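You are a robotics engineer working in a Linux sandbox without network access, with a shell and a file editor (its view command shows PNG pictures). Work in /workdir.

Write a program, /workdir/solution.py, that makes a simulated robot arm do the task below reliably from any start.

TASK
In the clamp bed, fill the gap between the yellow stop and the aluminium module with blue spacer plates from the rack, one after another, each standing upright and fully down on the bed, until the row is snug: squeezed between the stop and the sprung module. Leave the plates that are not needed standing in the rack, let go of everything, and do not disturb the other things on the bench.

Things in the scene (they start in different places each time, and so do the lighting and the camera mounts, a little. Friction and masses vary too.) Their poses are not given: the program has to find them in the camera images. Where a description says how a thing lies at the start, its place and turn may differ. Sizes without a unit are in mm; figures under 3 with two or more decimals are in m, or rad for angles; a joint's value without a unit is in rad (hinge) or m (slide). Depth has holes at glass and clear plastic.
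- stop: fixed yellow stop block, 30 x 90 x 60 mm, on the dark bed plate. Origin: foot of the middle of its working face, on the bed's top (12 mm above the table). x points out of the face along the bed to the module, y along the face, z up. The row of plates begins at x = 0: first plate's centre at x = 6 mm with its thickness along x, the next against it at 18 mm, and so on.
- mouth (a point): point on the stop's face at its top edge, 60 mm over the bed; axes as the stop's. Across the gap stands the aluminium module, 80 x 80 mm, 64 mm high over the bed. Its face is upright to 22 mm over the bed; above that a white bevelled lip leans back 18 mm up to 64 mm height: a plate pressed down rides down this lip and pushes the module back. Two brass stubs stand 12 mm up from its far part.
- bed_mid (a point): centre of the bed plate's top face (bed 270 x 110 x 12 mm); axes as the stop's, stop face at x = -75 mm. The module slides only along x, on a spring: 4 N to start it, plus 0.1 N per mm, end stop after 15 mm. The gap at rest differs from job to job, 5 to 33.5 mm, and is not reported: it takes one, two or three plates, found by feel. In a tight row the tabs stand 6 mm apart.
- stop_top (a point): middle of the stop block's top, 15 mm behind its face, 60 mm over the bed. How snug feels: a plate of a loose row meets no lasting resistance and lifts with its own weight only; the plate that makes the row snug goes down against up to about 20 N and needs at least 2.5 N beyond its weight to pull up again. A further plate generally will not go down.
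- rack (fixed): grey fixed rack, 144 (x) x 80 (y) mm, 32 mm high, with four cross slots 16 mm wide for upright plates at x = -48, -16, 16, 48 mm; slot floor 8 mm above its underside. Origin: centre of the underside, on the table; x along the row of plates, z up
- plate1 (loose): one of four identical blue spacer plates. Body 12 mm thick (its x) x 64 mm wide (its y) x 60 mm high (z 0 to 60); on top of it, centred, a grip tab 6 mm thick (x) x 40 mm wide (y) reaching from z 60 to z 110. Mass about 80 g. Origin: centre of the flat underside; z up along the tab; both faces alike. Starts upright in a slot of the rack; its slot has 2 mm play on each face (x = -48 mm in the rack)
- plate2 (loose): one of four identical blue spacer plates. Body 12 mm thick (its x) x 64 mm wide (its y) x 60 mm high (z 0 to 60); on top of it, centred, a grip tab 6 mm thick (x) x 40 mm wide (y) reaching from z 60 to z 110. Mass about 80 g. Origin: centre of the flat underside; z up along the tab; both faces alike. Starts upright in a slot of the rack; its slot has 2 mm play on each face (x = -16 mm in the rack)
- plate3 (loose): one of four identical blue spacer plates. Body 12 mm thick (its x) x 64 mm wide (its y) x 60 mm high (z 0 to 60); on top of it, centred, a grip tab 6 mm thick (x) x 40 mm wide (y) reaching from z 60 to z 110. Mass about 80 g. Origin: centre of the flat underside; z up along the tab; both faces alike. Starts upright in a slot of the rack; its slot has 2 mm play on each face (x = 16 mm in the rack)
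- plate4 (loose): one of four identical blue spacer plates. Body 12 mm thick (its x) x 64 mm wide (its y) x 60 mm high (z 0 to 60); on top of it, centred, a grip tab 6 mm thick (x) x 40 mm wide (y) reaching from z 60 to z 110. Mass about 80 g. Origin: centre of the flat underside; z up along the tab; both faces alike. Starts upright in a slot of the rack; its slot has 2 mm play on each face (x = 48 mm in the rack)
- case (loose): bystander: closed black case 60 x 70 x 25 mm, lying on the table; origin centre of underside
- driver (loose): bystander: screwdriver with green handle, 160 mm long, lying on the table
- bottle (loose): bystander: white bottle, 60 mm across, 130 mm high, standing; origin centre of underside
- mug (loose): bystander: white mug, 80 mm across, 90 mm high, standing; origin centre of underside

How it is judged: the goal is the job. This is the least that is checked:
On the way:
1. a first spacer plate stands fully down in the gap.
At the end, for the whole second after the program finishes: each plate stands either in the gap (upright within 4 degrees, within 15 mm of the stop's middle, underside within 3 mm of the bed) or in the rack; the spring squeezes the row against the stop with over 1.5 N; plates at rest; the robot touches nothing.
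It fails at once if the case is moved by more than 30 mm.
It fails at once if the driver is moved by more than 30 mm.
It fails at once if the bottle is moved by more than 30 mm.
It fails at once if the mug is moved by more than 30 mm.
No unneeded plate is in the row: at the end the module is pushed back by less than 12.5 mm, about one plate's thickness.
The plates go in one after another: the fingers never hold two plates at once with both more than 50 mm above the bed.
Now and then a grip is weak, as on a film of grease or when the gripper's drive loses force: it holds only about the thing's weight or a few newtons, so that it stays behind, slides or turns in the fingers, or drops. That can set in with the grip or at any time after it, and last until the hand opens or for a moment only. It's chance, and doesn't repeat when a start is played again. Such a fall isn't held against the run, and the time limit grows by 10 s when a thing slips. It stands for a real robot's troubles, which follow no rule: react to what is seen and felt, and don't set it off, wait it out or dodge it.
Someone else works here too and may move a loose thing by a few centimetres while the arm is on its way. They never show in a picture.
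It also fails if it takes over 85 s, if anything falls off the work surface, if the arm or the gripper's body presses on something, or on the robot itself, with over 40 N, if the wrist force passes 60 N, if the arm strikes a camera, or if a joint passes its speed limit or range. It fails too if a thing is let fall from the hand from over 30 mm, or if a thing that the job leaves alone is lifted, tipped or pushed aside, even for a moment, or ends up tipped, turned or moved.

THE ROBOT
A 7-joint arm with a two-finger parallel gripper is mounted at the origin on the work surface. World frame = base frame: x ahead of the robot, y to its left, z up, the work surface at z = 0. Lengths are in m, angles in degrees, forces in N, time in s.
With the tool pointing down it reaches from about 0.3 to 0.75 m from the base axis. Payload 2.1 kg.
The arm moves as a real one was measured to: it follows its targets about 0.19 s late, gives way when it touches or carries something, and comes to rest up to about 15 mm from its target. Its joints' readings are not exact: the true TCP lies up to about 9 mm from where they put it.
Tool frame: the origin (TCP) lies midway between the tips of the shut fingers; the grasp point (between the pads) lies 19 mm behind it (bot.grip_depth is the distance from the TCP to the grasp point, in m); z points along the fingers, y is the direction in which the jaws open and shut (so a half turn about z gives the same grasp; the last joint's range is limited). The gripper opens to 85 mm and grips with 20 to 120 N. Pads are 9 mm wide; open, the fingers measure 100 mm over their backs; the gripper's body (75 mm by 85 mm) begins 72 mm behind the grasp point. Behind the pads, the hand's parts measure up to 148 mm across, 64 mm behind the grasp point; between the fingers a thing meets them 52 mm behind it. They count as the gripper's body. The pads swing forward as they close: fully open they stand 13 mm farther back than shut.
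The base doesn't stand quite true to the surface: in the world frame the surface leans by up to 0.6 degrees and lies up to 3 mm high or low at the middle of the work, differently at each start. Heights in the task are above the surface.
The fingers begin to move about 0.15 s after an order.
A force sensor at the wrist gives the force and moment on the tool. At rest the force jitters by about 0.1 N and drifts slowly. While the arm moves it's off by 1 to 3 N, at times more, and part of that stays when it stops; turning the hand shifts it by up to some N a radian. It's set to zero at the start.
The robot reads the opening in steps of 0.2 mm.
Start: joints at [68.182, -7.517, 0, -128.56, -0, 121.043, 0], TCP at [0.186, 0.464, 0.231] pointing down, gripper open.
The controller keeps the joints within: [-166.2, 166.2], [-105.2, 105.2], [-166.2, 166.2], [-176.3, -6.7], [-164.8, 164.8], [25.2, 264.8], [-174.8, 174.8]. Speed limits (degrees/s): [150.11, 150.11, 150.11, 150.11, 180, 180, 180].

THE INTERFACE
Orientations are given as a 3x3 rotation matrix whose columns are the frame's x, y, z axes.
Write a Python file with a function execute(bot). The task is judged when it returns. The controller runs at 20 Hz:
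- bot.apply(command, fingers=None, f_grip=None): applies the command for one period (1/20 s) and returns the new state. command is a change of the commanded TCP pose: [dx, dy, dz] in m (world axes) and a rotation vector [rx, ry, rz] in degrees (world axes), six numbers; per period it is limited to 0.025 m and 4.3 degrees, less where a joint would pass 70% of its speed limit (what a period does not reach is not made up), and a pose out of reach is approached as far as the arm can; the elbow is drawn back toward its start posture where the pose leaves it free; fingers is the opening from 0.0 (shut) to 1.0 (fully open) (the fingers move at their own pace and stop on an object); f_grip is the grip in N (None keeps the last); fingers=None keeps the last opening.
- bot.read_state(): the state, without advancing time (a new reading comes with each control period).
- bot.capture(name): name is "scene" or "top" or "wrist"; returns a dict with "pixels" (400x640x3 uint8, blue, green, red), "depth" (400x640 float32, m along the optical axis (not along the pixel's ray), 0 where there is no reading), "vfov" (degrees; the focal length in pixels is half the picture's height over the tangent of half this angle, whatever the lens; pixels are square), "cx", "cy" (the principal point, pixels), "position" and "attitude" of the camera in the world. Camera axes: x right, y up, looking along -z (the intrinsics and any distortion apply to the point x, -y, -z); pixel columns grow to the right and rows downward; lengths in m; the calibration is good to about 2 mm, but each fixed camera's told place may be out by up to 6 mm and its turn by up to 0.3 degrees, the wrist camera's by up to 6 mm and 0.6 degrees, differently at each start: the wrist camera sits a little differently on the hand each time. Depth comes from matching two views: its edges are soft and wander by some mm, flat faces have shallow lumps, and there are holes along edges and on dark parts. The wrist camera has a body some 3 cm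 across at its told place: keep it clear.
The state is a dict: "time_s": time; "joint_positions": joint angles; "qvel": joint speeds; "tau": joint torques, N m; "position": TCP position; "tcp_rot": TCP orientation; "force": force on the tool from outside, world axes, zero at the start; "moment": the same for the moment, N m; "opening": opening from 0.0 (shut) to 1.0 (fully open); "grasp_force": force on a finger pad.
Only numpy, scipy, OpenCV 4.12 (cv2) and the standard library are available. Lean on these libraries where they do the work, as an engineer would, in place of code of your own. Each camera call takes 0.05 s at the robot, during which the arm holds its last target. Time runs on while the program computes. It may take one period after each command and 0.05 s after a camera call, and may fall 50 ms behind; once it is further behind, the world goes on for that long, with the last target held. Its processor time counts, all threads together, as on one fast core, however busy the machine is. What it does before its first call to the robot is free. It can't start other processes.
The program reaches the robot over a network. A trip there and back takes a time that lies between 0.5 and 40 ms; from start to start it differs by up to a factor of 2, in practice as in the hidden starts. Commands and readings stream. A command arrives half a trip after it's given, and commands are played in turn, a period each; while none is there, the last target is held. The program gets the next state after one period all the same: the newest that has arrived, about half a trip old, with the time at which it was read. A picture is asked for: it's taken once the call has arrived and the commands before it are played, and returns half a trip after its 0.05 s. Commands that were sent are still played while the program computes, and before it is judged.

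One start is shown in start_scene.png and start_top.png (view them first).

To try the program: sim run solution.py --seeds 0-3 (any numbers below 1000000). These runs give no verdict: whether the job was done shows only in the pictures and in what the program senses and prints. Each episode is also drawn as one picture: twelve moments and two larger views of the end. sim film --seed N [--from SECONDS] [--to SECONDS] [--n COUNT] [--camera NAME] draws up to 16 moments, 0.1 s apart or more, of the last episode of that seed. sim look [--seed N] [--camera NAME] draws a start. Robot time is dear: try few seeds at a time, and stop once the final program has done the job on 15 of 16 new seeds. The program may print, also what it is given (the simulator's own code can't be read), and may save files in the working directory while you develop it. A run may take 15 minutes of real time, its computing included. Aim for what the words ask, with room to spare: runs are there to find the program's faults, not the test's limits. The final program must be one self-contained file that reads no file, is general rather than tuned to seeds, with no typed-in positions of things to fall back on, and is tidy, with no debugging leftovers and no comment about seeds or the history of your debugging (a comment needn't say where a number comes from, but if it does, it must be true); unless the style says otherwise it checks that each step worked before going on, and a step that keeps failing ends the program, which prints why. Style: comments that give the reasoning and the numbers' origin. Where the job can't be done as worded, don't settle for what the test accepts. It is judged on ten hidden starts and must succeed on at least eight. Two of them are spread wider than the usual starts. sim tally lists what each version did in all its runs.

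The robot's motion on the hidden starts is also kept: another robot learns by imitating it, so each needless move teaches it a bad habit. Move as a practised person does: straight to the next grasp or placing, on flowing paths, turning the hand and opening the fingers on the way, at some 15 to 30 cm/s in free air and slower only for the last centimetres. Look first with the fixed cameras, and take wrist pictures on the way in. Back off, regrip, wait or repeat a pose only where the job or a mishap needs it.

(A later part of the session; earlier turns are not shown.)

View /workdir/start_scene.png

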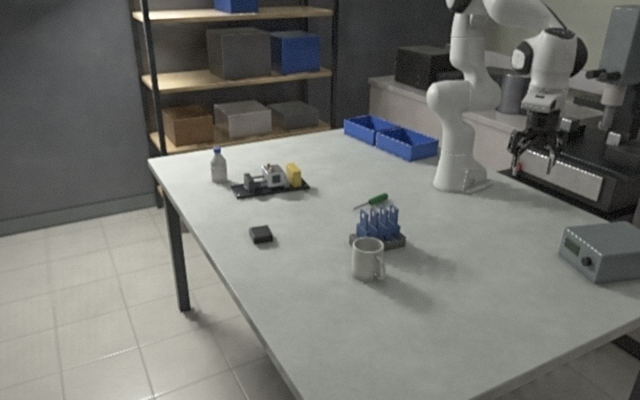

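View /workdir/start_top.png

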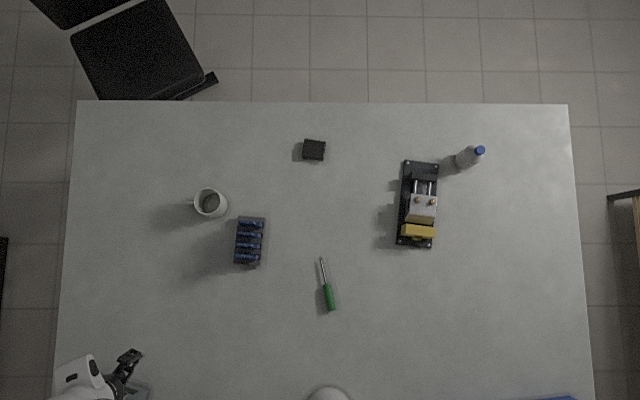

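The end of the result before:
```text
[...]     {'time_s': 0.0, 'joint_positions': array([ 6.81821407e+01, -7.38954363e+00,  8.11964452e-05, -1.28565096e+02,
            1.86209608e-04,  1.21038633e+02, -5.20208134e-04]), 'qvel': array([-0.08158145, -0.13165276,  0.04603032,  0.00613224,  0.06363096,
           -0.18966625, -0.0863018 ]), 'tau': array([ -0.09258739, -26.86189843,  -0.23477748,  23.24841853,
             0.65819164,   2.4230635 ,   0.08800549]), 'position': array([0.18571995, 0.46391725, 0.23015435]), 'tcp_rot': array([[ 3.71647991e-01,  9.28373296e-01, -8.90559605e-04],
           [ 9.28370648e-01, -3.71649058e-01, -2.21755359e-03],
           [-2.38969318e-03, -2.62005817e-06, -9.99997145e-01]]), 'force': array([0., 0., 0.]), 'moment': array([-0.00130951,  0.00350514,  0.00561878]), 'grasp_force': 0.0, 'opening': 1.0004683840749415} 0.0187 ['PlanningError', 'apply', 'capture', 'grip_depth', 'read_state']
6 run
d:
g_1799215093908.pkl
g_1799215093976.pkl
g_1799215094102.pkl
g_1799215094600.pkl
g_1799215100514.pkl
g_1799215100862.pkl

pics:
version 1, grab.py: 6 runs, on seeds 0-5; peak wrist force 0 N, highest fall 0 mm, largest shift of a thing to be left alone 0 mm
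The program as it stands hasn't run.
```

```bash
cd /workdir; ls -R . | head -30; cat > v.py <<'E'
import numpy as np,cv2,pickle,glob
def cloud(c):
    d=c['depth'];f=200/np.tan(np.radians(c['vfov'])/2)
    v,u=np.mgrid[:400,:640]
    P=np.stack([(u-c['cx'])/f*d,-(v-c['cy'])/f*d,-d],-1)
    return P@c['attitude'].T+c['position']
if __name__=='__main__':
  fs=sorted(glob.glob('d/g_*'))
  rows=[]
  for f in fs:
    o=pickle.load(open(f,'rb'));c=o['top'];z=cloud(c)[...,2]
    h=cv2.applyColorMap(np.clip((z+.01)/.14*255,0,255).astype(np.uint8),cv2.COLORMAP_JET);h[c['depth']==0]=0
    rows.append(np.hstack([c['pixels'][90:370,100:560],h[90:370,100:560]]))
  cv2.imwrite('a.png',np.hstack([np.vstack(rows[:3]),np.vstack(rows[3:])]))
  cv2.imwrite('b.png',np.hstack([o['wrist']['pixels'],cv2.applyColorMap(np.clip(o['wrist']['depth']/.5*255,0,255).astype(np.uint8),cv2.COLORMAP_JET)]))
  s=o['s'];w=o['wrist'];print(s['tcp_rot'].T@(w['position']-s['position']),s['tcp_rot'].T@w['attitude'])
E
python3 v.py
```

View /workdir/a.png

View /workdir/b.png

```text
.:
d
grab.py
pics
start_scene.png
start_top.png

./d:
g_1799215093908.pkl
g_1799215093976.pkl
g_1799215094102.pkl
g_1799215094600.pkl
g_1799215100514.pkl
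g_1799215100862.pkl

./pics:
[-0.07864308  0.01635046 -0.17206019] [[ 4.05002753e-04 -9.60715654e-01 -2.77534266e-01]
 [-9.99999841e-01 -2.80091163e-04 -4.89722315e-04]
 [ 3.92748999e-04  2.77534420e-01 -9.60715614e-01]]
```

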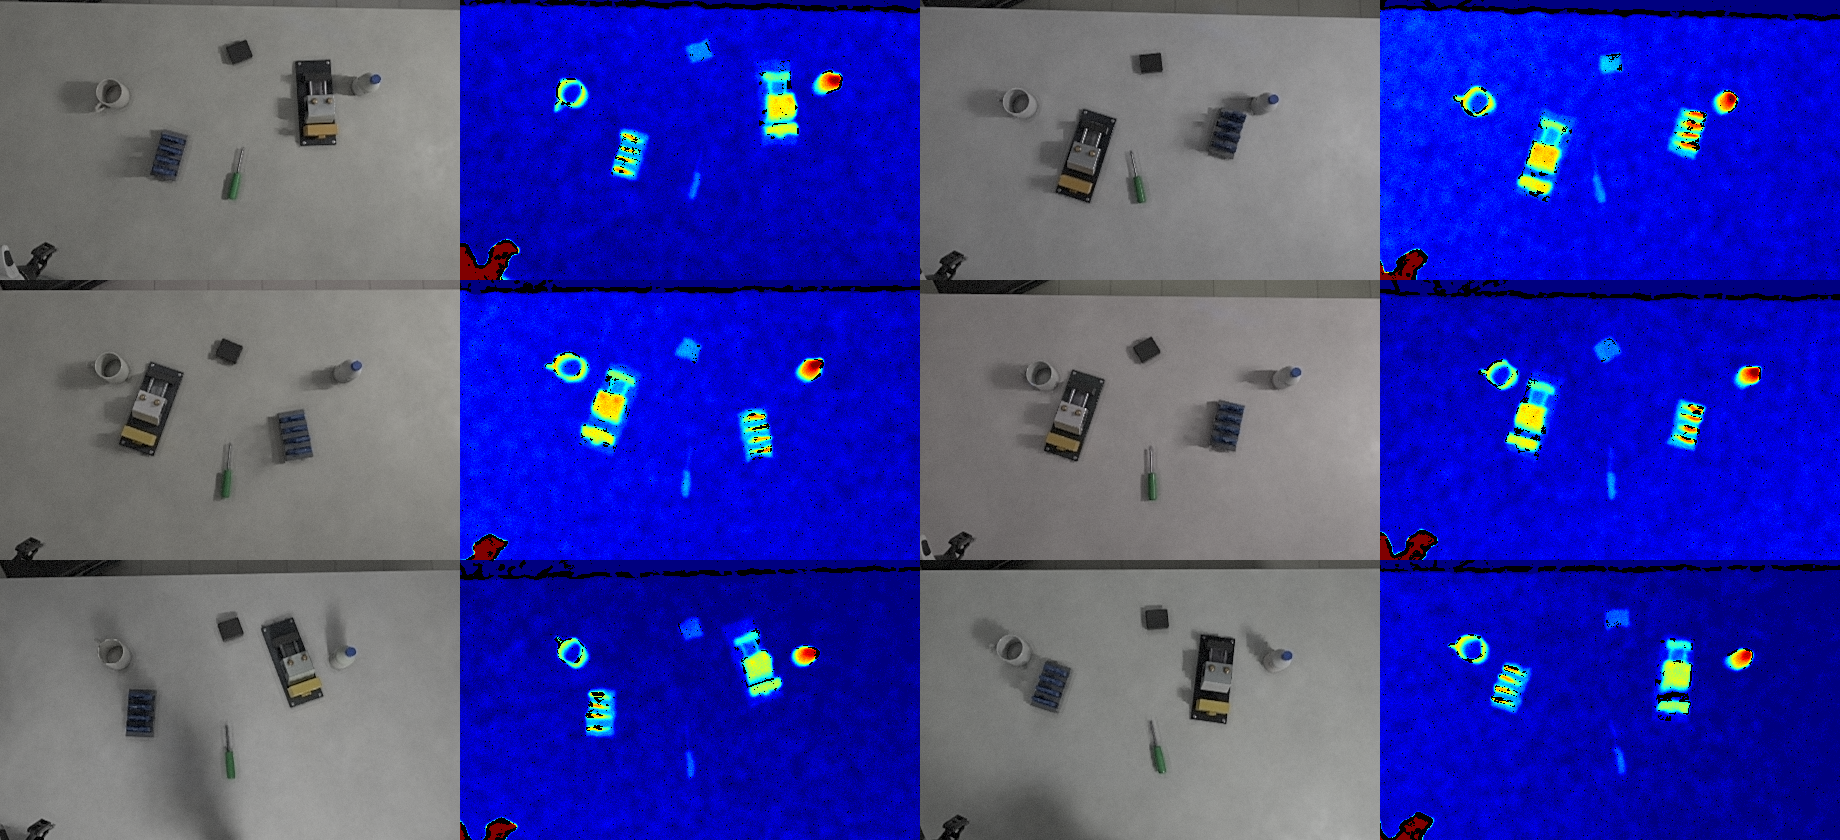

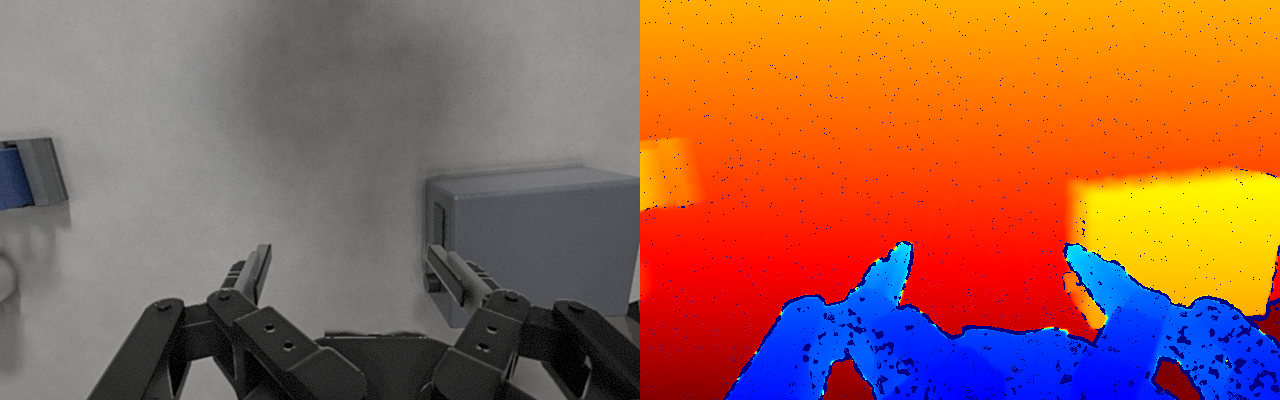

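```bash
cd /workdir; cat > t1.py <<'E'
from v import *
for f in sorted(glob.glob('d/g_*')):
    o=pickle.load(open(f,'rb'));c=o['top'];P=cloud(c);z=P[...,2]
    hsv=cv2.cvtColor(cv2.GaussianBlur(c['pixels'],(3,3),0),cv2.COLOR_BGR2HSV)
    ok=(c['depth']>0)&(P[...,0]>.25)&(P[...,0]<.8)&(abs(P[...,1])<.55)
    t=ok&(abs(z)<.02);A=np.c_[P[t][:,:2],np.ones(t.sum())];k=np.linalg.lstsq(A,z[t],rcond=None)[0];print('plane',k,np.std(A@k-z[t]))
    m=(ok&(z-(P[...,:2]@k[:2]+k[2])>.015)).astype(np.uint8)
    n,l,st,_=cv2.connectedComponentsWithStats(cv2.morphologyEx(m,cv2.MORPH_CLOSE,np.ones((3,3))))
    Y=(hsv[...,0]>12)&(hsv[...,0]<35)&(hsv[...,1]>90);B=(hsv[...,0]>100)&(hsv[...,0]<125)&(hsv[...,1]>70)
    for i in range(1,n):
        q=(l==i)&ok
        if q.sum()>100: print(q.sum(),(q&Y).sum(),(q&B).sum(),P[q].mean(0).round(3),z[q].max().round(3), np.median(hsv[q&Y],0) if (q&Y).sum()>50 else '',np.median(hsv[q&B],0) if (q&B).sum()>50 else '')
E
python3 t1.py
cat > survey.py <<'E'
import numpy as np, pickle, time, cv2
from scipy.spatial.transform import Rotation as Rot
def cloud(c):
    d=c['depth'];f=200/np.tan(np.radians(c['vfov'])/2)
    v,u=np.mgrid[:400,:640]
    P=np.stack([(u-c['cx'])/f*d,-(v-c['cy'])/f*d,-d],-1)
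    return P@c['attitude'].T+c['position']
def down(y): return np.array([[np.cos(y),np.sin(y),0],[np.sin(y),-np.cos(y),0],[0,0,-1]])
def execute(bot):
    s=bot.read_state();c=bot.capture('top');P=cloud(c);z=P[...,2]
    hsv=cv2.cvtColor(cv2.GaussianBlur(c['pixels'],(3,3),0),cv2.COLOR_BGR2HSV)
    ok=(c['depth']>0)&(P[...,0]>.25)&(P[...,0]<.8)&(abs(P[...,1])<.5)&(z>.02)&(z<.115)
    Y=ok&(hsv[...,0]>12)&(hsv[...,0]<35)&(hsv[...,1]>90)&(z>.055);B=ok&(hsv[...,0]>100)&(hsv[...,0]<125)&(hsv[...,1]>70)
    def f(m,r):
        p=P[m][:,:2];p=p[np.linalg.norm(p-np.median(p,0),axis=1)<r];w,V=np.linalg.eigh(np.cov(p.T));return p.mean(0),V
    st,V=f(Y,.05);a=V[:,0]*np.sign(V[0,0]);rk,V=f(B,.08);b=V[:,1]*np.sign(V[0,1])
    ya,yb=np.arctan2(a[1],a[0]),np.arctan2(b[1],b[0])
    log=[];caps=[('top',c,s)]
    C={'p':s['position'].copy(),'R':s['tcp_rot'].copy()}
    def step(p,R,**k):
        s=bot.apply(np.r_[p-C['p'],Rot.from_matrix(R@C['R'].T).as_rotvec(degrees=True)],**k);C['p'],C['R']=p,R
        log.append((p,R,s));return s
    def go(p,y,T,hold=12,cap=None,**k):
        p0,R0=C['p'],C['R'];rv=Rot.from_matrix(down(y)@R0.T).as_rotvec();n=int(T*20)
        for i in range(1,n+1+hold):
            u=min(i/n,1);u=u**3*(10-15*u+6*u*u)
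            s=step(p0+(np.array(p)-p0)*u,Rot.from_rotvec(rv*u).as_matrix()@R0,**k)
            if cap and i==int(n*.7): caps.append((cap+'_mv',bot.capture('wrist'),s))
        if cap: caps.append((cap,bot.capture('wrist'),s))
    caps.append(('start',bot.capture('wrist'),s))
    p1=rk-.048*b
    go([*p1,.21],yb,3,cap='rack21',fingers=.7)
    go([*p1,.15],yb,.8,cap='rack15')
    go([*p1,.135],yb,.5,cap='rack135')
    go([*(p1+.003*b),.135],yb,.5);go([*(p1+.006*b),.135],yb,.5);go([*(p1+.003*b),.135],yb,.5);go([*(p1),.135],yb,.5);go([*(p1-.003*b),.135],yb,.5)
    go([*p1,.24],yb,.8,hold=0,fingers=.47)
    p2=st+.021*a
    go([*p2,.24],ya,2.5,cap='bed24')
    go([*p2,.18],ya,.8,cap='bed18')
    go([*p2,.12],ya,.8,cap='bed12')
    go([*p2,.12],ya,.3,cap='shut',fingers=0)
    pickle.dump((log,caps),open('/workdir/d/s_%d.pkl'%(time.time()*1000),'wb'))
E
sim run survey.py --seeds 0-1; ls pics d
```

```text
plane [ 0.01052919 -0.00024246 -0.00563549] 0.0038285675937324588
261 0 0 [0.782 0.002 0.025] 0.034  
2223 432 0 [ 0.619 -0.241  0.05 ] 0.09 [ 19. 115. 138.] 
512 0 61 [ 0.687 -0.377  0.076] 0.131  [112. 109.  98.]
624 0 0 [0.639 0.391 0.046] 0.079  
1163 0 450 [0.463 0.204 0.041] 0.096  [111.  91.  61.]
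168 0 0 [0.372 0.007 0.019] 0.027  
193 0 0 [0.258 0.473 0.45 ] 0.459  
plane [-0.00038231  0.00754239  0.00405329] 0.003426677884194293
366 0 0 [0.749 0.003 0.026] 0.035  
695 0 0 [0.69  0.363 0.052] 0.089  
508 0 59 [ 0.673 -0.348  0.077] 0.139  [113. 103. 108.]
2390 428 0 [0.568 0.237 0.053] 0.096 [ 22. 115. 122.] 
1238 0 402 [ 0.49  -0.19   0.044] 0.1  [110.  95.  61.]
160 0 0 [0.346 0.015 0.025] 0.034  
382 0 0 [0.259 0.484 0.451] 0.463  
plane [-0.0061843   0.00445496 -0.00123328] 0.004508487647213014
352 0 0 [0.752 0.006 0.016] 0.027  
2035 327 0 [ 0.634 -0.187  0.042] 0.081 [ 24. 113. 143.] 
573 0 0 [0.679 0.372 0.041] 0.075  
447 0 67 [ 0.647 -0.323  0.073] 0.123  [112. 126. 101.]
1123 0 538 [0.49  0.284 0.039] 0.095  [110.  94.  49.]
151 0 0 [0.332 0.02  0.017] 0.025  
157 0 0 [0.255 0.487 0.443] 0.455  
plane [0.00591377 0.00748179 0.0032532 ] 0.0033023922246834263
295 0 0 [0.773 0.003 0.032] 0.042  
565 0 0 [0.645 0.403 0.054] 0.088  
442 0 61 [ 0.648 -0.341  0.077] 0.136  [114. 112.  99.]
1153 0 503 [ 0.556 -0.23   0.056] 0.112  [112.  95.  43.]
2184 433 1 [0.48  0.194 0.056] 0.093 [ 19. 121. 108.] 
165 0 0 [0.384 0.03  0.025] 0.031  
385 0 0 [0.259 0.481 0.453] 0.465  
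plane [-0.00646419 -0.00121681  0.00516916] 0.003785818339900837
412 0 0 [0.754 0.03  0.023] 0.032  
560 0 0 [0.667 0.352 0.046] 0.081  
475 0 59 [ 0.662 -0.389  0.073] 0.134  [113. 112. 100.]
2073 405 0 [0.539 0.253 0.05 ] 0.088 [ 20. 118. 112.] 
1140 0 462 [ 0.518 -0.209  0.049] 0.105  [111.  98.  55.]
164 0 0 [0.336 0.013 0.025] 0.033  
205 0 0 [0.256 0.481 0.443] 0.456  
plane [ 0.00018104  0.00906218 -0.00355633] 0.004230955336625205
351 0 0 [ 0.775 -0.023  0.019] 0.026  
605 0 0 [0.682 0.42  0.047] 0.082  
2051 378 1 [ 0.586 -0.191  0.044] 0.082 [ 24.  115.5 138. ] 
483 0 73 [ 0.63  -0.38   0.068] 0.124  [112. 123.  99.]
1199 0 489 [0.562 0.302 0.041] 0.094  [111.  98.  62.]
169 0 0 [ 0.338 -0.023  0.017] 0.028  
280 0 0 [0.258 0.483 0.446] 0.456  
seed 0: ran (21.51 s)
  peaks (forces smoothed over 0.04 s; joint_speed as a share of its limit): {'wrist_N': 1.9, 'joint_speed': 0.34}
seed 1: ran (21.47 s)
  peaks (forces smoothed over 0.04 s; joint_speed as a share of its limit): {'wrist_N': 1.58, 'joint_speed': 0.33}
seed 0 drawn, picture: /workdir/pics/film_8_0.png
seed 1 drawn, picture: /workdir/pics/film_8_1.png
2 run
d:
g_1799215093908.pkl
g_1799215093976.pkl
g_1799215094102.pkl
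g_1799215094600.pkl
g_1799215100514.pkl
g_1799215100862.pkl
s_1799215188125.pkl
s_1799215188282.pkl

pics:
film_8_0.png
film_8_1.png
```

```bash
cd /workdir; cat > t2.py <<'E'
from v import *
import matplotlib
E
python3 t2.py; cat > t2.py <<'E'
from v import *
from scipy.spatial.transform import Rotation as Rot
np.set_printoptions(precision=1,suppress=True,linewidth=200)
for j,f in enumerate(sorted(glob.glob('d/s_*'))):
    log,caps=pickle.load(open(f,'rb'))
    ims=[c['pixels'] for n,c,s in caps if n in('rack21_mv','rack21','rack15','rack135','bed24_mv','bed24','bed18','bed12','shut')]
    cv2.imwrite('a%d.png'%j,np.vstack([np.hstack(ims[i:i+3]) for i in (0,3,6)]))
    if j==0:
      for i,(p,R,s) in enumerate(log):
        if i%3==0: print(i,round(s['time_s'],2),p*1e3,(s['position']-p)*1e3,Rot.from_matrix(s['tcp_rot']@R.T).as_rotvec(degrees=True),s['force'],round(s['opening']*85,1))
E
python3 t2.py
```

View /workdir/a0.png

View /workdir/a1.png

```text
0 0.17 [185.7 463.9 230.2] [-0.  0. -0.] [ 0. -0.  0.] [0.  0.1 0. ] 85.0
3 0.33 [186.4 462.1 230.1] [-0.7  1.8  0.1] [ 0.  -0.   0.1] [-0.   0.2 -0.1] 80.3
6 0.47 [189.1 455.1 229.9] [-3.3  8.6  0.1] [-0.   0.   0.7] [-0.  -0.1 -0.2] 59.8
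9 0.62 [194.7 440.4 229.4] [-7.1 20.6 -1.4] [-0.2  0.1  1.6] [-0.9  0.8 -0.3] 59.4
12 0.78 [203.9 416.5 228.7] [-10.5  34.8  -3.7] [-0.6  0.4  2.5] [-1.2  0.9  0.5] 59.4
15 0.93 [216.7 383.1 227.7] [-13.9  49.2  -4.4] [-0.8  0.7  3.3] [-0.1  0.3 -1.3] 59.4
18 1.07 [233.  340.7 226.4] [-16.4  62.7  -3.5] [-0.9  1.   4. ] [0.3 2.  0.1] 59.4
21 1.23 [252.3 290.4 224.9] [-17.1  73.7  -2.2] [-0.9  0.9  4.5] [ 1.5  0.7 -0.2] 59.4
24 1.38 [273.9 234.  223.2] [-16.7  81.7  -1.3] [-0.8  0.7  4.8] [ 1.4  2.1 -1.6] 59.4
27 1.52 [297.  173.6 221.3] [-16.6  84.7  -0.5] [-0.8  0.7  5.2] [1.3 0.8 0.3] 59.4
30 1.68 [320.8 111.5 219.4] [-17.3  84.    0.5] [-0.6  0.7  5.3] [ 2.7 -1.9 -0.2] 59.4
33 1.82 [344.3  50.3 217.6] [-18.8  81.1   1.4] [-0.1  0.5  5.3] [ 3.4 -1.2  0.1] 59.4
36 1.98 [366.6  -7.7 215.8] [-22.3  76.1   1.7] [0.3 0.3 5.1] [ 3.9 -3.7  0.2] 59.4
39 2.12 [386.7 -60.2 214.2] [-29.9  70.7   1.1] [0.8 0.3 4.8] [ 2.9 -2.4  0.5] 59.4
42 2.34 [ 404.  -105.4  212.9] [-24.5  43.9   3.1] [ 1.4 -0.5  2.4] [ 5.6 -3.6  0.5] 59.4
45 2.49 [ 418.  -141.9  211.7] [-26.7  45.5   2.8] [ 0.6 -0.5  3. ] [ 3.5 -3.  -0.5] 59.4
48 2.64 [ 428.4 -169.   210.9] [-24.5  42.3   2.4] [ 0.2 -0.4  2.7] [ 5.  -3.5 -0.3] 59.4
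51 2.79 [ 435.2 -186.7  210.4] [-20.1  30.7   1.9] [ 0.1 -0.3  1.7] [ 5.8 -3.9 -1. ] 59.4
54 2.94 [ 438.8 -196.   210.1] [-15.3  18.    0.9] [-0.  -0.1  0.7] [ 6.3 -3.8 -0.2] 59.4
57 3.09 [ 440.  -199.2  210. ] [-11.1   7.6  -0.7] [-0.1  0.2 -0.1] [ 5.6 -3.5  0.2] 59.4
60 3.24 [ 440.1 -199.4  210. ] [-8.2  2.2 -1.8] [-0.3  0.5 -0.5] [ 5.5 -4.5  0.1] 59.4
63 3.39 [ 440.1 -199.4  210. ] [-6.7  1.5 -2.2] [-0.4  0.6 -0.6] [ 5.3 -4.2  0.1] 59.4
66 3.54 [ 440.1 -199.4  210. ] [-6.3  1.8 -2.1] [-0.4  0.7 -0.6] [ 5.3 -4.1 -0.2] 59.4
69 3.69 [ 440.1 -199.4  210. ] [-6.4  1.8 -1.8] [-0.4  0.6 -0.6] [ 5.2 -4.1 -0.2] 59.4
72 3.9 [ 440.1 -199.4  209.9] [-6.6  1.5 -1.5] [-0.4  0.7 -0.6] [ 5.2 -4.3 -0.3] 59.4
75 4.05 [ 440.1 -199.4  203.8] [-6.7  1.5  4.5] [-0.4  0.7 -0.6] [ 5.1 -4.1 -0.1] 59.4
78 4.2 [ 440.1 -199.4  187. ] [-5.5  0.9 19.5] [-0.5  0.6 -0.6] [ 5.4 -4.4  0.8] 59.4
81 4.35 [ 440.1 -199.4  166.5] [-3.  -0.1 30.1] [-0.5  0.5 -0.6] [ 5.5 -4.8  0.2] 59.4
84 4.56 [ 440.1 -199.4  152.9] [-3.3 -0.1 16.4] [-0.5  0.8 -0.6] [ 5.8 -3.  -1.5] 59.4
87 4.71 [ 440.1 -199.4  150. ] [-3.5 -0.3  5.6] [-0.5  1.1 -0.6] [ 5.  -4.7 -0.3] 59.4
90 4.86 [ 440.1 -199.4  150. ] [-3.2 -0.6 -0.3] [-0.6  1.2 -0.6] [ 5.4 -4.4 -0.7] 59.4
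93 5.01 [ 440.1 -199.4  150. ] [-2.9 -0.9 -0.7] [-0.6  1.1 -0.6] [ 5.4 -4.2 -0.3] 59.4
96 5.16 [ 440.1 -199.4  150. ] [-2.8 -1.1 -0.4] [-0.6  1.1 -0.6] [ 4.9 -4.3 -0.4] 59.4
99 5.31 [ 440.1 -199.4  150. ] [-2.7 -1.1 -0.3] [-0.6  1.  -0.6] [ 5.2 -4.2 -0.3] 59.4
102 5.53 [ 440.1 -199.4  147.6] [-2.7 -1.1  2.3] [-0.6  1.  -0.6] [ 5.2 -4.3 -0.1] 59.4
105 5.67 [ 440.1 -199.4  139.8] [-2.4 -1.1  9.8] [-0.6  0.9 -0.6] [ 5.7 -4.1  0.4] 59.4
108 5.89 [ 440.1 -199.4  135.1] [-2.7 -0.7  7. ] [-0.5  0.9 -0.6] [ 5.1 -4.7  0.3] 59.4
111 6.04 [ 440.1 -199.4  135. ] [-3.  -0.7  2.1] [-0.5  1.  -0.5] [ 5.6 -4.2 -0.2] 59.4
114 6.19 [ 440.1 -199.4  135. ] [-2.8 -0.8  0.4] [-0.5  1.  -0.5] [ 5.2 -4.2 -0.5] 59.4
117 6.34 [ 440.1 -199.4  135. ] [-2.7 -0.8  0.4] [-0.5  1.  -0.5] [ 5.4 -4.1 -0.2] 59.4
120 6.49 [ 440.1 -199.4  135. ] [-2.7 -0.9  0.4] [-0.5  1.  -0.5] [ 5.4 -4.  -0.3] 59.4
123 6.7 [ 440.2 -199.4  135. ] [-2.8 -0.9  0.5] [-0.5  1.  -0.5] [ 5.4 -4.  -0.1] 59.4
126 6.85 [ 441.5 -199.1  135. ] [-4.1 -1.2  0.5] [-0.5  1.  -0.6] [ 5.6 -4.2  0.1] 59.4
129 7.0 [ 442.8 -198.8  135. ] [-5.  -1.   0.6] [-0.5  1.  -0.5] [ 5.2 -3.8  0. ] 59.4
132 7.15 [ 443.  -198.7  135. ] [-4.6 -0.2  0.6] [-0.5  0.9 -0.5] [ 5.3 -3.9  0. ] 59.4
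135 7.3 [ 443.  -198.7  135. ] [-4.3  0.2  0.5] [-0.5  0.9 -0.5] [ 5.3 -4.  -0.2] 59.4
138 7.45 [ 443.  -198.7  135. ] [-4.4  0.1  0.5] [-0.5  0.9 -0.5] [ 5.4 -4.1 -0. ] 59.4
141 7.6 [ 443.  -198.7  135. ] [-4.4  0.   0.5] [-0.5  0.9 -0.5] [ 5.3 -4.1 -0.1] 59.4
144 7.75 [ 443.  -198.7  135. ] [-4.4  0.   0.5] [-0.5  0.9 -0.5] [ 5.2 -4.  -0.3] 59.4
147 7.9 [ 443.9 -198.5  135. ] [-5.3 -0.1  0.5] [-0.5  0.9 -0.5] [ 5.2 -3.9 -0.1] 59.4
150 8.05 [ 445.4 -198.2  135. ] [-6.6 -0.2  0.4] [-0.5  0.9 -0.5] [ 5.3 -3.9 -0.4] 59.4
153 8.2 [ 445.9 -198.   135. ] [-6.5  0.4  0.1] [-0.5  0.9 -0.5] [ 5.2 -4.  -0.1] 59.4
156 8.35 [ 445.9 -198.   135. ] [-6.2  0.9 -0.2] [-0.5  0.9 -0.4] [ 5.1 -4.3  0.3] 59.4
159 8.5 [ 445.9 -198.   135. ] [-6.1  0.9 -0.4] [-0.5  0.9 -0.4] [ 5.4 -4.  -0. ] 59.4
162 8.65 [ 445.9 -198.   135. ] [-6.2  0.8 -0.4] [-0.5  0.9 -0.5] [ 5.3 -4.4 -0.2] 59.4
165 8.8 [ 445.9 -198.   135. ] [-6.2  0.8 -0.3] [-0.5  0.9 -0.5] [ 5.3 -4.2 -0. ] 59.4
168 8.95 [ 445.4 -198.2  135. ] [-5.7  0.9 -0.3] [-0.5  0.9 -0.5] [ 5.1 -4.   0.1] 59.4
171 9.1 [ 443.9 -198.5  135. ] [-4.3  1.1 -0.3] [-0.5  0.9 -0.5] [ 5.1 -4.  -0. ] 59.4
174 9.25 [ 443.  -198.7  135. ] [-3.6  0.7 -0.3] [-0.5  0.9 -0.5] [ 5.2 -4.1  0.1] 59.4
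177 9.4 [ 443.  -198.7  135. ] [-4.  -0.  -0.3] [-0.5  0.9 -0.6] [ 5.3 -4.3  0.1] 59.4
180 9.55 [ 443.  -198.7  135. ] [-4.1 -0.3 -0.3] [-0.5  0.9 -0.6] [ 5.3 -4.1  0. ] 59.4
183 9.7 [ 443.  -198.7  135. ] [-4.  -0.2 -0.3] [-0.5  0.9 -0.5] [ 5.3 -4.2  0.1] 59.4
186 9.85 [ 443.  -198.7  135. ] [-4.  -0.2 -0.3] [-0.5  0.9 -0.5] [ 5.4 -4.1  0.1] 59.4
189 10.0 [ 442.8 -198.8  135. ] [-3.8 -0.1 -0.3] [-0.5  0.9 -0.5] [ 5.4 -4.2 -0.1] 59.4
192 10.15 [ 441.5 -199.1  135. ] [-2.6  0.1 -0.3] [-0.5  0.9 -0.5] [ 5.3 -4.1 -0.2] 59.4
195 10.3 [ 440.2 -199.4  135. ] [-1.5 -0.1 -0.3] [-0.5  0.9 -0.5] [ 5.3 -4.4  0.1] 59.4
198 10.45 [ 440.1 -199.4  135. ] [-1.7 -0.9 -0.3] [-0.5  0.9 -0.6] [ 5.2 -4.  -0.3] 59.4
201 10.6 [ 440.1 -199.4  135. ] [-1.9 -1.3 -0.3] [-0.5  0.9 -0.6] [ 5.6 -4.1  0.1] 59.4
204 10.75 [ 440.1 -199.4  135. ] [-1.9 -1.3 -0.3] [-0.5  0.9 -0.6] [ 5.1 -4.1 -0. ] 59.4
207 10.9 [ 440.1 -199.4  135. ] [-1.8 -1.2 -0.3] [-0.5  0.9 -0.5] [ 5.4 -4.   0.1] 59.4
210 11.05 [ 440.  -199.4  135. ] [-1.8 -1.1 -0.3] [-0.5  0.9 -0.5] [ 5.3 -4.  -0. ] 59.4
213 11.2 [ 439.1 -199.6  135. ] [-0.9 -1.  -0.3] [-0.5  0.9 -0.5] [ 5.3 -4.   0. ] 59.4
216 11.35 [ 437.6 -200.   135. ] [ 0.4 -0.9 -0.3] [-0.5  0.9 -0.5] [ 5.2 -4.1 -0. ] 59.4
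219 11.5 [ 437.2 -200.1  135. ] [ 0.3 -1.5 -0.5] [-0.5  0.9 -0.6] [ 5.2 -4.1 -0.7] 59.4
222 11.65 [ 437.2 -200.1  135. ] [-0.5 -1.9 -0.9] [-0.5  1.  -0.6] [ 5.3 -4.   0.1] 59.4
225 11.8 [ 437.2 -200.1  135. ] [-0.6 -1.9 -1. ] [-0.5  1.  -0.6] [ 5.5 -4.   0. ] 59.4
228 11.95 [ 437.2 -200.1  135. ] [-0.6 -1.8 -1. ] [-0.5  1.  -0.5] [ 5.5 -4.2 -0.3] 59.4
231 12.1 [ 437.2 -200.1  135. ] [-0.5 -1.8 -1. ] [-0.5  1.  -0.5] [ 5.3 -4.2 -0.2] 59.4
234 12.25 [ 437.3 -200.1  140.1] [-0.7 -1.8 -6.1] [-0.5  1.  -0.5] [ 5.4 -4.  -0.1] 59.4
237 12.4 [ 438.  -199.9  163.9] [ -1.1  -2.  -29.4] [-0.5  0.9 -0.5] [ 4.8 -3.8 -1. ] 40.7
240 12.55 [ 439.  -199.7  199.7] [ -0.4  -2.9 -54.9] [-0.6  0.6 -0.5] [ 4.9 -3.2 -0.9] 39.9
243 12.7 [ 439.8 -199.5  229.1] [  1.5  -3.9 -54.5] [-0.7  0.5 -0.5] [ 4.9 -5.8 -0.6] 39.9
246 12.85 [ 440.1 -199.4  239.8] [  3.5  -4.4 -28. ] [-0.9  0.  -0.5] [ 4.6 -4.2  1.2] 39.9
249 13.0 [ 440.1 -199.1  240. ] [ 3.2 -4.2 -5.2] [-1.1 -0.5 -0.5] [ 5.4 -4.9  1.5] 39.9
252 13.15 [ 440.6 -195.5  240. ] [ 1.4 -6.9 -1.5] [-1.1 -0.4 -0.2] [ 5.5 -4.4 -0.2] 39.9
255 13.3 [ 442.2 -184.8  240. ] [  0.  -15.3  -1.8] [-1.  -0.3  0.6] [ 5.5 -4.6 -0.5] 39.9
258 13.45 [ 445.  -165.2  240. ] [ -0.5 -28.   -2. ] [-0.7 -0.2  2. ] [ 4.9 -3.9  1. ] 39.9
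261 13.6 [ 449.3 -136.1  240. ] [ -0.2 -42.5  -3.2] [-0.6 -0.1  3. ] [ 5.  -4.8 -1. ] 39.9
264 13.75 [454.7 -98.3 240. ] [  0.7 -54.1  -4.9] [-0.4  0.   3.9] [ 4.9 -4.7  0.4] 39.9
267 13.9 [461.3 -53.4 240. ] [  1.3 -61.6  -5.3] [-0.4  0.1  4.7] [ 4.5 -6.4  0.4] 39.9
270 14.05 [468.5  -3.7 240. ] [  0.9 -65.6  -4.6] [-0.4 -0.1  5.3] [ 4.9 -4.4  0.1] 39.9
273 14.2 [475.9  47.9 240. ] [ -1.9 -66.8  -4.6] [-0.4 -0.1  5.6] [ 6.1 -4.9  0.4] 39.9
276 14.35 [483.3  98.5 240. ] [ -8.6 -66.1  -4.7] [-0.7 -0.2  5.7] [ 5.9 -5.5 -0.2] 39.9
279 14.5 [490.1 145.2 240. ] [-12.8 -62.8  -2.2] [-0.9 -0.6  5.4] [ 6.3 -4.8  1.1] 39.9
282 14.65 [495.9 185.6 240. ] [-14.2 -54.5  -0.5] [-0.5 -1.   4.8] [ 5.1 -6.9  1. ] 39.9
285 14.87 [500.6 217.8 240. ] [-12.3 -31.7  -1.3] [ 0.5 -1.   3.4] [ 5.1 -7.  -1.4] 39.9
288 15.02 [503.9 240.6 240. ] [-10.4 -31.6  -2.1] [ 0.7 -0.9  2.8] [ 5.1 -8.5 -1.1] 39.9
291 15.17 [505.8 254.1 240. ] [ -8.3 -21.6  -2.2] [ 0.8 -0.8  2.1] [ 5.2 -6.   0.2] 39.9
294 15.32 [506.7 259.8 240. ] [-6.9 -8.7 -2.7] [ 0.9 -0.6  1.5] [ 5.4 -7.1 -0.4] 39.9
297 15.47 [506.8 260.7 240. ] [-5.3 -0.4 -3.4] [ 0.9 -0.4  0.9] [ 5.9 -7.1  0. ] 39.9
300 15.62 [506.8 260.7 240. ] [-3.5  1.2 -3.7] [ 1.  -0.3  0.7] [ 6.5 -7.7  0.3] 39.9
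303 15.77 [506.8 260.7 240. ] [-2.3  0.2 -3.7] [ 0.9 -0.3  0.5] [ 6.2 -7.8  0.2] 39.9
306 15.92 [506.8 260.7 240. ] [-1.9 -0.2 -3.5] [ 0.9 -0.3  0.5] [ 5.9 -7.7 -0. ] 39.9
309 16.07 [506.8 260.7 240. ] [-1.9 -0.1 -3.5] [ 0.8 -0.3  0.5] [ 6.  -7.8 -0.1] 39.9
312 16.28 [506.8 260.7 237.1] [-1.8 -0.1 -0.7] [ 0.8 -0.3  0.5] [ 5.7 -7.5 -0.1] 39.9
315 16.43 [506.8 260.7 223.5] [-1.9 -0.3 12. ] [ 0.7 -0.3  0.5] [ 5.3 -8.3  0.5] 39.9
318 16.58 [506.8 260.7 203. ] [-3.  -0.5 26.2] [0.5 0.3 0.5] [ 5.5 -7.7  0.5] 39.9
321 16.79 [506.8 260.7 186.2] [-3.  -0.  18.6] [0.5 0.9 0.4] [ 6.  -7.6 -0.5] 39.9
324 16.94 [506.8 260.7 180.1] [-3.4  0.   8. ] [0.5 1.2 0.4] [ 5.9 -8.2 -1. ] 39.9
327 17.09 [506.8 260.7 180. ] [-3.3  0.2 -0.3] [0.4 1.3 0.4] [ 6.1 -7.8 -0.1] 39.9
330 17.24 [506.8 260.7 180. ] [-2.9  0.3 -1.6] [0.4 1.2 0.4] [ 6.  -7.6  0.1] 39.9
333 17.39 [506.8 260.7 180. ] [-2.6  0.3 -1.7] [0.4 1.2 0.5] [ 6.  -7.8 -0. ] 39.9
336 17.54 [506.8 260.7 180. ] [-2.4  0.2 -1.8] [0.3 1.1 0.5] [ 5.9 -7.6 -0.1] 39.9
339 17.75 [506.8 260.7 179. ] [-2.2 -0.1 -1. ] [0.2 1.1 0.5] [ 5.7 -7.7 -0.3] 39.9
342 17.9 [506.8 260.7 169.2] [-2.  -0.2  8.7] [0.2 1.  0.4] [ 5.8 -7.4  0.1] 39.9
345 18.05 [506.8 260.7 150. ] [-1.7 -0.3 24.3] [0.2 0.8 0.4] [ 5.6 -7.7  1. ] 39.9
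348 18.2 [506.8 260.7 130.8] [-2.3 -0.2 29.2] [0.3 0.8 0.4] [ 5.3 -8.8 -0.5] 39.9
351 18.42 [506.8 260.7 121. ] [-3.9 -0.3 11.2] [0.4 1.2 0.4] [ 5.1 -7.3 -0.1] 39.9
354 18.57 [506.8 260.7 120. ] [-3.6 -0.1  1.7] [0.4 1.3 0.4] [ 5.4 -7.3 -0.2] 39.9
357 18.72 [506.8 260.7 120. ] [-3.1 -0.  -1.4] [0.4 1.2 0.4] [ 5.9 -7.5 -0.3] 39.9
360 18.87 [506.8 260.7 120. ] [-2.7  0.1 -1.4] [0.3 1.1 0.4] [ 5.9 -7.5 -0.3] 39.9
363 19.02 [506.8 260.7 120. ] [-2.6 -0.  -1.4] [0.3 1.1 0.4] [ 5.9 -7.9 -0.3] 39.9
366 19.23 [506.8 260.7 120. ] [-2.4 -0.3 -1.5] [0.2 1.  0.4] [ 5.7 -7.4  0.2] 39.9
369 19.38 [506.8 260.7 120. ] [-2.3 -0.4 -1.6] [0.1 1.  0.4] [ 5.8 -7.5 -0.1] 35.2
372 19.59 [506.8 260.7 120. ] [-2.2 -0.7 -1.6] [0.1 1.  0.4] [ 5.8 -7.5 -0.2] 4.2
375 19.74 [506.8 260.7 120. ] [-2.1 -0.8 -1.7] [0.  1.  0.4] [ 5.7 -7.7 -0. ] 0.0
378 19.89 [506.8 260.7 120. ] [-2.  -1.  -1.7] [-0.   0.9  0.4] [ 5.8 -7.6  0.1] 0.0
381 20.04 [506.8 260.7 120. ] [-2.  -1.1 -1.8] [-0.1  0.9  0.4] [ 5.8 -7.6  0.1] 0.0
Traceback (most recent call last):
  File "/workdir/t2.py", line 2, in <module>
    import matplotlib
ModuleNotFoundError: No module named 'matplotlib'
```

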